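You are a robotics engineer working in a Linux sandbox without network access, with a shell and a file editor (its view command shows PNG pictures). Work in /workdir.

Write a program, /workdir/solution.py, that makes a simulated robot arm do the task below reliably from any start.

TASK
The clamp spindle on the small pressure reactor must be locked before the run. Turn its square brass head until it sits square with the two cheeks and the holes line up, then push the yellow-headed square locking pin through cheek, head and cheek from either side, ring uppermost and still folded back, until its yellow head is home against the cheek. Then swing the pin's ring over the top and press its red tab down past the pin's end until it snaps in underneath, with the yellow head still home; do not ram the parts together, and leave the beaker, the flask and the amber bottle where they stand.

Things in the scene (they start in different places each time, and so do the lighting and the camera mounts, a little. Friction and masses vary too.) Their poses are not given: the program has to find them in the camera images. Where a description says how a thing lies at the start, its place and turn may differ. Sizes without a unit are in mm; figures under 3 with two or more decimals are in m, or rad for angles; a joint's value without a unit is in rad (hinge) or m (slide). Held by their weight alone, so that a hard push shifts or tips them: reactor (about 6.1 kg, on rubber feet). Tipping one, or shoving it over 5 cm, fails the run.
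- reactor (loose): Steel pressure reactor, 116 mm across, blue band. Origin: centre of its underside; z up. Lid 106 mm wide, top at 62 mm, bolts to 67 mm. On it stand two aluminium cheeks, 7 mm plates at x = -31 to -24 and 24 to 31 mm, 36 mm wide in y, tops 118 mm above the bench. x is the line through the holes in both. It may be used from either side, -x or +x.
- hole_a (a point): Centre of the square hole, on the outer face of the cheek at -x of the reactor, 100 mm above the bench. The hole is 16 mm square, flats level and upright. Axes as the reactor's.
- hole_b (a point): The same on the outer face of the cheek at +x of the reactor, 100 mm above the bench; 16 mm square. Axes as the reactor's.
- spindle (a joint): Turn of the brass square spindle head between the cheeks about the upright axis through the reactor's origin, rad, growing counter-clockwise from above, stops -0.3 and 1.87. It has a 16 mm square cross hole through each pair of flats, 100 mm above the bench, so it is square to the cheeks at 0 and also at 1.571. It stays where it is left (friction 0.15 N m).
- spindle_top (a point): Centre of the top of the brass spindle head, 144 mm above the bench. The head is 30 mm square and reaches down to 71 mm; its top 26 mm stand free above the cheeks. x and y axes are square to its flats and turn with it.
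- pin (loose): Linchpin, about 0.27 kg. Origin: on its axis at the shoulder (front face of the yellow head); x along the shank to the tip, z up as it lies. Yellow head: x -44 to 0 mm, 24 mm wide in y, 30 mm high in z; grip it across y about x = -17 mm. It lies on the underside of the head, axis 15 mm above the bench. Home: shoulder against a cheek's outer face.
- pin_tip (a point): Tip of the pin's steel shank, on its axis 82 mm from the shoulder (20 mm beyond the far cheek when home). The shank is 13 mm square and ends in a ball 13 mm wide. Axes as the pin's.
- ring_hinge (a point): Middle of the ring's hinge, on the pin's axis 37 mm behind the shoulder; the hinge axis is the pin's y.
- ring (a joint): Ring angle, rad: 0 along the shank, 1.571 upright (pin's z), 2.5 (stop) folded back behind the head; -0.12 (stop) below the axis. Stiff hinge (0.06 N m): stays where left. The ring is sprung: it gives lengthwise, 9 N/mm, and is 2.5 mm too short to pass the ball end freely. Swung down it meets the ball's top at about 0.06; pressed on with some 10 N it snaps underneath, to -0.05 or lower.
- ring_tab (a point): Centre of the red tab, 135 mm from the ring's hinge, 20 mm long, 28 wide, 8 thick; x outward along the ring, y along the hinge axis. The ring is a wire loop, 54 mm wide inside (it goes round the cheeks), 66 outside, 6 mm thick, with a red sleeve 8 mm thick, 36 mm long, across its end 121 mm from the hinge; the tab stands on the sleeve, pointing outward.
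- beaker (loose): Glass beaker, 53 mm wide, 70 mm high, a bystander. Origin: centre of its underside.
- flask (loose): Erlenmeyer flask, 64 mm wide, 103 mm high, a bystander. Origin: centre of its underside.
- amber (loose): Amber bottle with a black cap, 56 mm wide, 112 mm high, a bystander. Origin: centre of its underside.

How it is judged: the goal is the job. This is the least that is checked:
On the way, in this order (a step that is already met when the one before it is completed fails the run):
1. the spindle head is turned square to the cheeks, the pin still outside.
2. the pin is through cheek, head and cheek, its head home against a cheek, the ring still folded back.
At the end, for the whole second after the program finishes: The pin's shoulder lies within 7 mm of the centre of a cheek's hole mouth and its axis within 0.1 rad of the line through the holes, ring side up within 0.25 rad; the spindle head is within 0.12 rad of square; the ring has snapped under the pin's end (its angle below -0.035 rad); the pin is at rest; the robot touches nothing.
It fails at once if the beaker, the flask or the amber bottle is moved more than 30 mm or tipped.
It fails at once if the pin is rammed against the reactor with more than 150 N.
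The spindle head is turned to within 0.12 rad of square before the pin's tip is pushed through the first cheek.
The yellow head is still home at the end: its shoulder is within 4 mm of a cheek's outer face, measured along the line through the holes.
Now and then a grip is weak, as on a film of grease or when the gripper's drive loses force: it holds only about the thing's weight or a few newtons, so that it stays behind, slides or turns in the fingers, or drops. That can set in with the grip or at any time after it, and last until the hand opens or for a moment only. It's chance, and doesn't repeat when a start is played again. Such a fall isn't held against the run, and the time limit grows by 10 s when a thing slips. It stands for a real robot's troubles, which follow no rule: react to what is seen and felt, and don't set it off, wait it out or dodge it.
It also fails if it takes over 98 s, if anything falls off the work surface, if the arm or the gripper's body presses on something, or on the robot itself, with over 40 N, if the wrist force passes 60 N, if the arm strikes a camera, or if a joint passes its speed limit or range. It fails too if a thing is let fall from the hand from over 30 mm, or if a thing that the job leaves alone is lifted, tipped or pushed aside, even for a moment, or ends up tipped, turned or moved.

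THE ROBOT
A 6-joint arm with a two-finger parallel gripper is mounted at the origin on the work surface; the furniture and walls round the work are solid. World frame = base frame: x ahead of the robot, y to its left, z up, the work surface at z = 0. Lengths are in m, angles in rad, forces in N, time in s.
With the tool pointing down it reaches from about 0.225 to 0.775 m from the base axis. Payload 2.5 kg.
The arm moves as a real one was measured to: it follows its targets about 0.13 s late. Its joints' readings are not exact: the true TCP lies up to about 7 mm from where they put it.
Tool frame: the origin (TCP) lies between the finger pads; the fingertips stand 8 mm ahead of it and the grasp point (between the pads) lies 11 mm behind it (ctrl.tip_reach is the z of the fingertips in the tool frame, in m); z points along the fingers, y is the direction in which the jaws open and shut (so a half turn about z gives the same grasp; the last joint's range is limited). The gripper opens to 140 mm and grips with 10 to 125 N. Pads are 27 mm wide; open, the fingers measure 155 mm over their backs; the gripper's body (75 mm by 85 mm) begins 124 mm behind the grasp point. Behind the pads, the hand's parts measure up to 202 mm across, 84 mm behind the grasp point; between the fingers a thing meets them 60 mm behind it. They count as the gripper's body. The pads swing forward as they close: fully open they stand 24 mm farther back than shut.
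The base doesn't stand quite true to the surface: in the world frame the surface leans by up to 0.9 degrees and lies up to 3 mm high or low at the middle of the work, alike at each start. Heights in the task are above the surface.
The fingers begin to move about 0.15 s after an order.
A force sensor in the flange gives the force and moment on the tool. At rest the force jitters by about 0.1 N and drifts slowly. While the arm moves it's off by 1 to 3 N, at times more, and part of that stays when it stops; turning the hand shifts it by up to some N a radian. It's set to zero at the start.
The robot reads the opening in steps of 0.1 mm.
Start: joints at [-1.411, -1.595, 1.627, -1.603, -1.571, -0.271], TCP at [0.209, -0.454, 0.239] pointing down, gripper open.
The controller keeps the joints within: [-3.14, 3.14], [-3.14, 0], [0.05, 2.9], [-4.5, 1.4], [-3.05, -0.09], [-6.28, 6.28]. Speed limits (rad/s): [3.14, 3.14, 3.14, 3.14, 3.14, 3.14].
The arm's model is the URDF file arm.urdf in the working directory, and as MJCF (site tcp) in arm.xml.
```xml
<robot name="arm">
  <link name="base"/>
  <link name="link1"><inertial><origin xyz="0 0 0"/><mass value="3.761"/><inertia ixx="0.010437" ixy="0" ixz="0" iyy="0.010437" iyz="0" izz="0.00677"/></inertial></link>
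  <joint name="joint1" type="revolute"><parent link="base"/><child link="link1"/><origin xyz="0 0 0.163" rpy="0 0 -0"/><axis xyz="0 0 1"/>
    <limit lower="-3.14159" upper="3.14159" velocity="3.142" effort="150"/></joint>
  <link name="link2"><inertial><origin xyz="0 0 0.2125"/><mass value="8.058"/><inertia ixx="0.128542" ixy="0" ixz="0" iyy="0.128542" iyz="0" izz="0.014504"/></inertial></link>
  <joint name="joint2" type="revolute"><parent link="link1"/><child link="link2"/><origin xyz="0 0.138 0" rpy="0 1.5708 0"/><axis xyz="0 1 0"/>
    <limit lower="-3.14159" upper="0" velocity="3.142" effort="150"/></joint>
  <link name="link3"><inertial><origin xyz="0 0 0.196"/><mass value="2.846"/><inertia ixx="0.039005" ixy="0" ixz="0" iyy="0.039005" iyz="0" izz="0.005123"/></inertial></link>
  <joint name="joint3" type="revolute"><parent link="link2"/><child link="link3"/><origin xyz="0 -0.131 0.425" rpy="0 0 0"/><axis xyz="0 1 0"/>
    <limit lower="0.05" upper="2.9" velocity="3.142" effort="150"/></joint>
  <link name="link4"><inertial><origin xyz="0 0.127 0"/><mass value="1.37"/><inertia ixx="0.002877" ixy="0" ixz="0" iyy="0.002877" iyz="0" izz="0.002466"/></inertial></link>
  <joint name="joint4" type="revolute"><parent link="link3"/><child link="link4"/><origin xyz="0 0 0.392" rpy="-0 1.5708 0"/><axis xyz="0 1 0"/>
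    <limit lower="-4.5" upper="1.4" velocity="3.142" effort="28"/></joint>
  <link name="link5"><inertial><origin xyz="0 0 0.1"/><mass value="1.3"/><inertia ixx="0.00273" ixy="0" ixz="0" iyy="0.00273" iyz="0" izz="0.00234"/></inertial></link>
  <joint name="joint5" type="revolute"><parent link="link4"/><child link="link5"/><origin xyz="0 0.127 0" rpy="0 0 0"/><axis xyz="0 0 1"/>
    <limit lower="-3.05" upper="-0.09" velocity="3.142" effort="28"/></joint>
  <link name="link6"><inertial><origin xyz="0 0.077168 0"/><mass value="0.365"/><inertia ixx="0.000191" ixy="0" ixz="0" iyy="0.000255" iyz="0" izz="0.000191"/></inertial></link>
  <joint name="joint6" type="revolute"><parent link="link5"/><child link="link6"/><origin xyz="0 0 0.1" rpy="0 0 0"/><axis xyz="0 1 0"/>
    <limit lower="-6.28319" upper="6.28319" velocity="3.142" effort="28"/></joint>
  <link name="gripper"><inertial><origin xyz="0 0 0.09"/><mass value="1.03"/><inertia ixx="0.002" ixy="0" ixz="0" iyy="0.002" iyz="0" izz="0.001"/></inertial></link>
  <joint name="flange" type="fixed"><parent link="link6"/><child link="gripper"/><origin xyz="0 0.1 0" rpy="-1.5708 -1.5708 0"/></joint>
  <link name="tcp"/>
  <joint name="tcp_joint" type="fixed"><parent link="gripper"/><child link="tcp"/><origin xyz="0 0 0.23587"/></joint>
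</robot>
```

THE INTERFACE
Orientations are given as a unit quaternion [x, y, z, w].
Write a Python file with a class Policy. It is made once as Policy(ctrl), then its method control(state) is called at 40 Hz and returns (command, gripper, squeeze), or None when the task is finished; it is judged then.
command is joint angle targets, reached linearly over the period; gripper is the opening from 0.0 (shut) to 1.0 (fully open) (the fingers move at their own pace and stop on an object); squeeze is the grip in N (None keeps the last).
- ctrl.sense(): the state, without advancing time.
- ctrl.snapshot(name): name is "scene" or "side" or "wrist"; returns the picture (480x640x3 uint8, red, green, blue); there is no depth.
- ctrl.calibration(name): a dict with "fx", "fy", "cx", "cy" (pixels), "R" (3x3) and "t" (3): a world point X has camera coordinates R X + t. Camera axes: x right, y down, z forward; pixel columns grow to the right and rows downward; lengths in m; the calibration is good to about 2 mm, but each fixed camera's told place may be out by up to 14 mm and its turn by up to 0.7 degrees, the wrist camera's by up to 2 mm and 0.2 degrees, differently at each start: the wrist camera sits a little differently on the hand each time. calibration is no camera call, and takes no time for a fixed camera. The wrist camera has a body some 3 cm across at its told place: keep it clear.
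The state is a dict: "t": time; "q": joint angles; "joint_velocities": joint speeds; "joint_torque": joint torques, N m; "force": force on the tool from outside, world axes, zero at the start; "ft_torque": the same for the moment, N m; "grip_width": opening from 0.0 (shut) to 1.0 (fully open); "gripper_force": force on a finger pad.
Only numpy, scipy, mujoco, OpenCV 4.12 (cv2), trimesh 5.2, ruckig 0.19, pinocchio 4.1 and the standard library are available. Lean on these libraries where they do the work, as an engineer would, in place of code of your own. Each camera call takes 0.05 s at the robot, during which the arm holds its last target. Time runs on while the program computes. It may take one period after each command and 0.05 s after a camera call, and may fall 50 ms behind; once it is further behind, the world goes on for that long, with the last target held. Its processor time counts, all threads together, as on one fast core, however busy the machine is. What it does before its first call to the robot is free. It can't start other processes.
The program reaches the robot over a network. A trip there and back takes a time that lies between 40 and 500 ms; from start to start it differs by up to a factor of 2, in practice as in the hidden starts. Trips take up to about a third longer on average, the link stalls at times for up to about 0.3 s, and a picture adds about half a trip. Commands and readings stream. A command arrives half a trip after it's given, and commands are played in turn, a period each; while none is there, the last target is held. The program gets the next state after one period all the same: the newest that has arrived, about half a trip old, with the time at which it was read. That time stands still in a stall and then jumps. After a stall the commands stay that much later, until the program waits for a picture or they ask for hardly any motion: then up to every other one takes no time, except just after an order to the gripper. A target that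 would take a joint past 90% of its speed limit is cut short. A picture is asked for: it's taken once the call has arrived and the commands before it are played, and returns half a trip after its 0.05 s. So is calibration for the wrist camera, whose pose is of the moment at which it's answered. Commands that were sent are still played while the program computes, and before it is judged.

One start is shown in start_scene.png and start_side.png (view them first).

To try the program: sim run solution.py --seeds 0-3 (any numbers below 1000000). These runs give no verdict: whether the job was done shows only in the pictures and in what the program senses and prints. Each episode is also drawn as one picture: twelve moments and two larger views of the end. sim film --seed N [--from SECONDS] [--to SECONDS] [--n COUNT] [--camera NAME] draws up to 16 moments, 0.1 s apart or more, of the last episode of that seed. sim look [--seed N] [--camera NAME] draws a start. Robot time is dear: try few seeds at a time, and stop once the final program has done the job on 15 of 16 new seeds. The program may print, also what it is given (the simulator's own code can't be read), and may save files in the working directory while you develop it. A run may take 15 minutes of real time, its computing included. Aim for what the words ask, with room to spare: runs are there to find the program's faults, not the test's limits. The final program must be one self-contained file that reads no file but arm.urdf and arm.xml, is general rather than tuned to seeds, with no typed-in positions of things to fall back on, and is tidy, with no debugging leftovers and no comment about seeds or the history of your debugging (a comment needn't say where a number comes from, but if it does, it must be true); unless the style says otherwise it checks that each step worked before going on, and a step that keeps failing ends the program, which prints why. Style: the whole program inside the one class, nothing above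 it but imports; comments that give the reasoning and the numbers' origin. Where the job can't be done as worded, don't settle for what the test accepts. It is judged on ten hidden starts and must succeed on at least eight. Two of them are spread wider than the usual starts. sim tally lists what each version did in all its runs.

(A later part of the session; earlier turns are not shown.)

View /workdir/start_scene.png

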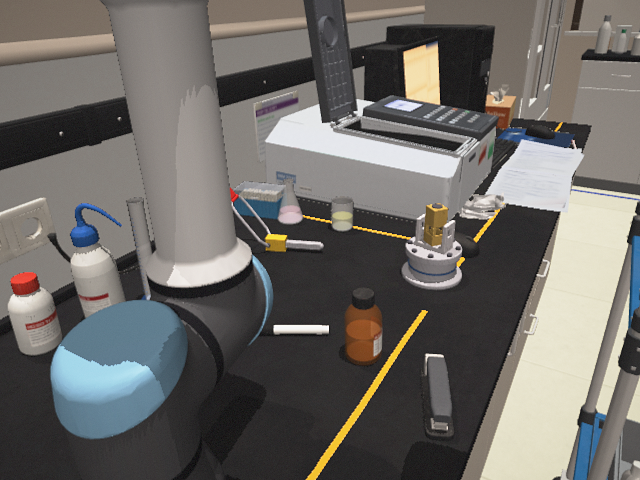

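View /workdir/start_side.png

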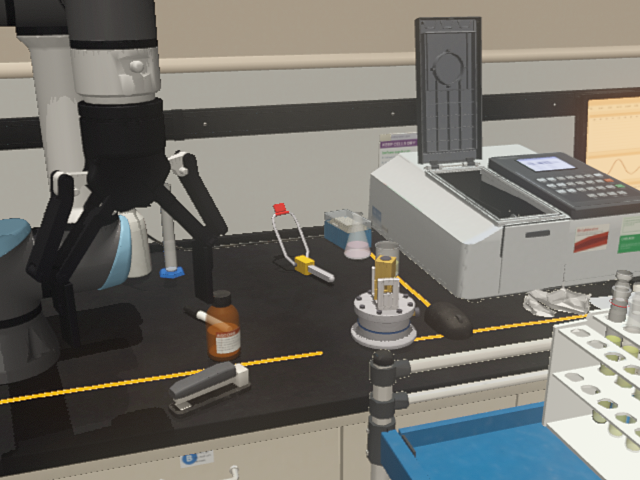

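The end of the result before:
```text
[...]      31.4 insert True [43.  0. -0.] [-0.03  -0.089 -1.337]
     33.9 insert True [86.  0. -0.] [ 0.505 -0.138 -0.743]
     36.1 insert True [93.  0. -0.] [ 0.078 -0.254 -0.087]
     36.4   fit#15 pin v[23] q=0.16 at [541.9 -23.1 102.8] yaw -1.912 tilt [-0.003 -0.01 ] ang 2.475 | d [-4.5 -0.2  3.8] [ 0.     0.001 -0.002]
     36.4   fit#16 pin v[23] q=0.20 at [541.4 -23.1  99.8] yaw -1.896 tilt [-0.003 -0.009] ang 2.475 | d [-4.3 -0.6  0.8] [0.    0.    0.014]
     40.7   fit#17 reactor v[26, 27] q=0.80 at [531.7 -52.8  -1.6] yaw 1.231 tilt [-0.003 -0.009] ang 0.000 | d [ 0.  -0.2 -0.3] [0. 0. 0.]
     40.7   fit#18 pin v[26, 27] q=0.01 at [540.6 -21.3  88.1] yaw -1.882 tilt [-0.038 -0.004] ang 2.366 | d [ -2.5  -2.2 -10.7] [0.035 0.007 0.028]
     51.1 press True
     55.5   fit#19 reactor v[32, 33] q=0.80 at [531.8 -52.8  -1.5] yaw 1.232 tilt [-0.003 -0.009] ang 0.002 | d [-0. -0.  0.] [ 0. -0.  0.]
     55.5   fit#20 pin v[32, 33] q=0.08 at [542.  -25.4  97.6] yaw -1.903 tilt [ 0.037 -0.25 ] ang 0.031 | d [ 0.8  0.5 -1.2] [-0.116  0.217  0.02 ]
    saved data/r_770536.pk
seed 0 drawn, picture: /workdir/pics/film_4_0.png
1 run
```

View /workdir/pics/film_4_0.png

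```bash
cd /workdir; cat > dev/show.py <<'E'
import pickle,sys,cv2,numpy as np
rec=pickle.load(open(sys.argv[1],'rb'))
idx=[int(a) for a in sys.argv[2].split(',')]
ims=[rec['views'][i]['image'][...,::-1].copy() for i in idx]
for i,im in zip(idx,ims): cv2.putText(im,'%d t=%.1f'%(i,rec['views'][i]['t']),(5,25),0,.8,(0,255,0),2)
while len(ims)%3: ims.append(ims[0]*0)
cv2.imwrite('m.png',np.vstack([np.hstack(ims[i:i+3]) for i in range(0,len(ims),3)]))
E
python dev/show.py data/r_770536.pk 11,14,15,17,18,20
cat > dev/pl.py <<'E'
import pickle,sys,numpy as np
np.set_printoptions(precision=2,suppress=True,linewidth=200)
sys.path.insert(0,'.')
import mujoco
m=mujoco.MjModel.from_xml_path('arm.xml'); d=mujoco.MjData(m)
rec=pickle.load(open(sys.argv[1],'rb')); a,b,k=float(sys.argv[2]),float(sys.argv[3]),int(sys.argv[4])
H=rec['hole'] if rec['hole'] is not None else np.eye(4)
for st,g,o in [l for l in rec['log'] if a<=l[0]['t']<=b][::k]:
    d.qpos[:]=st['q']; mujoco.mj_kinematics(m,d); p=d.site_xpos[0]
    print('%.3f'%st['t'],'cmd',H[:3,:3].T@(g[:3,3]-H[:3,3])*1e3,'pos',H[:3,:3].T@(p-H[:3,3])*1e3,'F',H[:3,:3].T@st['force'],'M',H[:3,:3].T@st['ft_torque'],'w %.1f gf %.1f'%(st['grip_width']*140,st['gripper_force']))
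E
python dev/pl.py data/r_770536.pk 19 24 4
```

View /workdir/m.png

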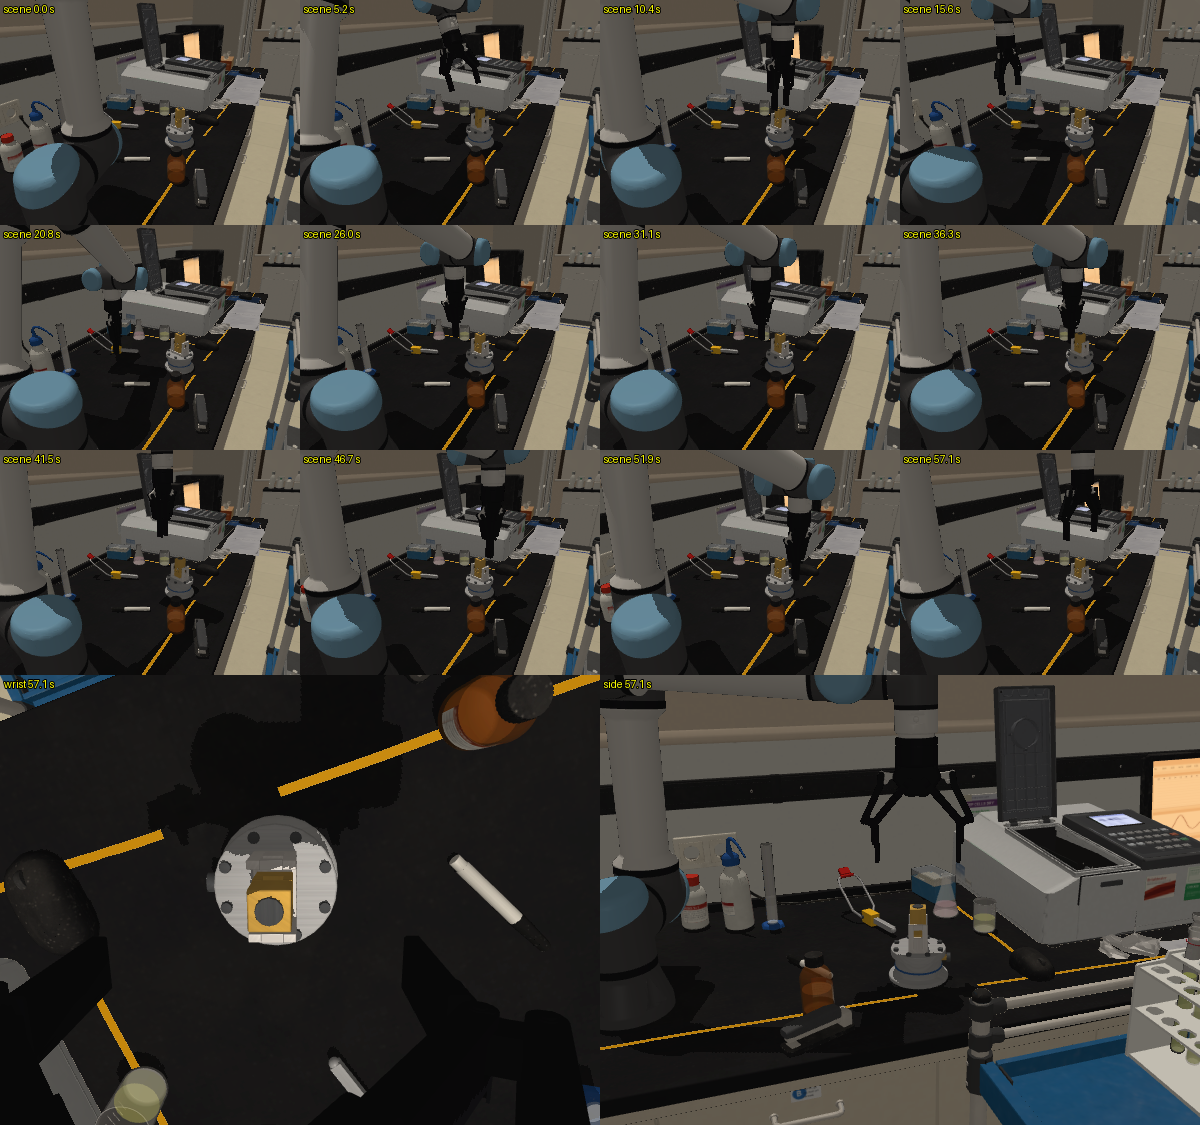

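```text
19.000 cmd [-248.27 -109.67  -84.36] pos [-248.23 -109.73  -83.94] F [ 0.71  0.83 -0.19] M [ 0.04 -0.    0.  ] w 42.0 gf 0.0
19.100 cmd [-248.27 -109.67  -84.36] pos [-248.25 -109.69  -84.27] F [ 0.05  1.23 -0.01] M [ 0.05  0.   -0.  ] w 42.0 gf 0.0
19.200 cmd [-248.27 -109.67  -84.36] pos [-248.27 -109.69  -84.35] F [0.1  1.16 0.04] M [ 0.04 -0.    0.  ] w 42.0 gf 0.0
19.292 cmd [-248.27 -109.67  -84.36] pos [-248.27 -109.68  -84.36] F [ 0.23  0.91 -0.16] M [0.04 0.01 0.  ] w 42.0 gf 0.0
19.383 cmd [-248.27 -109.67  -84.36] pos [-248.27 -109.67  -84.35] F [-0.26  0.77  0.14] M [0.04 0.01 0.  ] w 37.9 gf 0.0
19.492 cmd [-248.27 -109.67  -84.36] pos [-248.36 -109.51  -84.14] F [-0.2   1.29  1.79] M [ 0.15  0.08 -0.02] w 22.1 gf 46.5
19.600 cmd [-248.27 -109.67  -84.36] pos [-248.36 -109.5   -84.12] F [-0.44  1.11  2.87] M [ 0.02 -0.04 -0.  ] w 22.1 gf 46.6
19.700 cmd [-248.27 -109.67  -84.36] pos [-248.35 -109.52  -84.15] F [-0.85  1.46 -1.64] M [0.17 0.11 0.01] w 22.8 gf 32.4
19.800 cmd [-248.27 -109.67  -84.36] pos [-248.32 -109.58  -84.26] F [-1.01  1.17  0.92] M [ 0.16  0.05 -0.01] w 23.4 gf 14.5
19.875 cmd [-248.27 -109.67  -84.36] pos [-248.3  -109.58  -84.27] F [-0.53  1.04  1.02] M [ 0.15  0.06 -0.  ] w 23.4 gf 14.2
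20.583 cmd [-248.27 -109.68  -84.3 ] pos [-248.31 -109.57  -84.27] F [-0.82  1.11  0.99] M [ 0.16  0.05 -0.  ] w 23.4 gf 14.2
20.675 cmd [-248.29 -109.68  -82.68] pos [-248.31 -109.57  -84.27] F [-0.66  1.26  0.87] M [ 0.16  0.06 -0.01] w 23.4 gf 14.2
20.783 cmd [-248.34 -109.68  -77.63] pos [-248.26 -109.66  -84.21] F [-0.56  0.81 -1.37] M [ 0.13  0.08 -0.  ] w 23.4 gf 14.0
20.883 cmd [-248.4  -109.68  -71.09] pos [-248.21 -109.8   -82.97] F [-0.22  0.62 -1.89] M [0.12 0.09 0.01] w 23.4 gf 13.6
20.975 cmd [-248.45 -109.69  -66.05] pos [-248.22 -109.83  -79.45] F [-0.3   0.85 -2.18] M [0.07 0.06 0.  ] w 23.4 gf 12.5
21.075 cmd [-248.46 -109.69  -64.42] pos [-248.29 -109.81  -73.68] F [ 0.06  0.59 -1.51] M [-0.09 -0.08  0.01] w 23.4 gf 10.9
21.183 cmd [-248.46 -109.69  -64.36] pos [-248.41 -109.73  -67.95] F [ 0.01 -0.3  -1.03] M [-0.1  -0.07  0.01] w 23.2 gf 13.5
21.283 cmd [-248.46 -109.69  -64.36] pos [-248.44 -109.72  -65.33] F [-0.83 -0.21 -1.36] M [-0.07 -0.04  0.01] w 23.0 gf 13.9
21.383 cmd [-248.46 -109.69  -64.36] pos [-248.44 -109.74  -64.64] F [-0.56  0.03 -1.57] M [0.04 0.04 0.01] w 23.0 gf 13.9
22.050 cmd [-248.47 -109.69  -63.73] pos [-248.44 -109.72  -64.46] F [-0.92  0.35 -1.72] M [ 0.12  0.12 -0.  ] w 23.0 gf 13.9
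22.150 cmd [-248.54 -109.69  -56.43] pos [-248.43 -109.73  -64.46] F [-1.03  0.14 -1.99] M [0.13 0.11 0.  ] w 23.0 gf 13.9
22.150 cmd [-248.72 -109.7   -37.46] pos [-248.43 -109.73  -64.46] F [-1.03  0.14 -1.99] M [0.13 0.11 0.  ] w 23.0 gf 13.9
22.342 cmd [-248.98 -109.72   -9.36] pos [-248.42 -109.78  -62.4 ] F [-0.47  0.27 -1.83] M [-0.08 -0.05 -0.  ] w 23.0 gf 13.9
22.450 cmd [-249.27 -109.74   20.53] pos [-248.42 -109.81  -61.58] F [-1.11  0.82 -2.35] M [0.16 0.12 0.01] w 22.9 gf 13.9
22.558 cmd [-249.51 -109.75   46.37] pos [-248.38 -109.93  -54.67] F [ 0.34  0.5  -2.25] M [-0.01  0.   -0.  ] w 11.1 gf 0.0
22.642 cmd [-249.66 -109.76   61.37] pos [-248.52 -109.95  -40.5 ] F [ 0.92 -0.62 -1.91] M [ 0.01 -0.01 -0.01] w 0.0 gf 0.0
22.758 cmd [-249.69 -109.76   65.52] pos [-249.06 -109.55  -10.45] F [-0.07 -0.46  0.46] M [0.01 0.02 0.  ] w 0.0 gf 0.0
22.858 cmd [-249.57 -109.63   65.63] pos [-249.51 -109.3    18.32] F [-1.54  1.3  -0.83] M [0.02 0.02 0.01] w 0.0 gf 0.0
22.958 cmd [-246.19 -106.13   65.59] pos [-249.83 -109.2    43.15] F [ 0.02 -0.48  0.13] M [ 0.03  0.   -0.  ] w 0.0 gf 0.0
23.050 cmd [-235.08  -94.61   65.44] pos [-249.93 -109.28   57.58] F [ 0.6  -0.45  1.79] M [-0.  0. -0.] w 0.0 gf 0.0
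23.150 cmd [-216.68  -75.54   65.19] pos [-249.84 -109.46   63.91] F [-0.67  0.33 -0.6 ] M [0.01 0.02 0.01] w 0.0 gf 0.0
23.250 cmd [-195.9   -53.98   64.92] pos [-248.9  -108.8    65.32] F [-0.82 -0.61 -0.28] M [-0.08  0.09  0.  ] w 0.0 gf 0.0
23.358 cmd [-175.15  -32.47   64.64] pos [-243.15 -102.86   65.54] F [-1.62 -0.91 -0.35] M [-0.15  0.16  0.  ] w 0.0 gf 0.0
23.458 cmd [-157.24  -13.91   64.4 ] pos [-230.55  -89.66   65.44] F [-1.06  0.07  0.49] M [-0.08  0.15  0.01] w 0.0 gf 0.0
23.542 cmd [-146.88   -3.16   64.27] pos [-215.65  -74.04   65.24] F [-1.62  1.55 -0.56] M [ 0.01  0.05 -0.  ] w 0.0 gf 0.0
23.658 cmd [-144.02   -0.2    64.23] pos [-192.19  -49.57   64.87] F [ 0.52  1.22 -1.38] M [0.09 0.   0.  ] w 0.0 gf 0.0
23.758 cmd [-143.95   -0.13   64.23] pos [-172.27  -28.96   64.63] F [-0.04  2.84  0.66] M [ 0.19 -0.07  0.  ] w 0.0 gf 0.0
23.858 cmd [-143.95   -0.13   64.23] pos [-156.39  -12.74   64.35] F [ 1.11  4.29 -0.21] M [ 0.25 -0.17  0.  ] w 0.0 gf 0.0
23.950 cmd [-143.95   -0.13   64.23] pos [-148.02   -4.29   64.2 ] F [ 1.44  4.86 -0.9 ] M [ 0.24 -0.14 -0.01] w 0.0 gf 0.0
```

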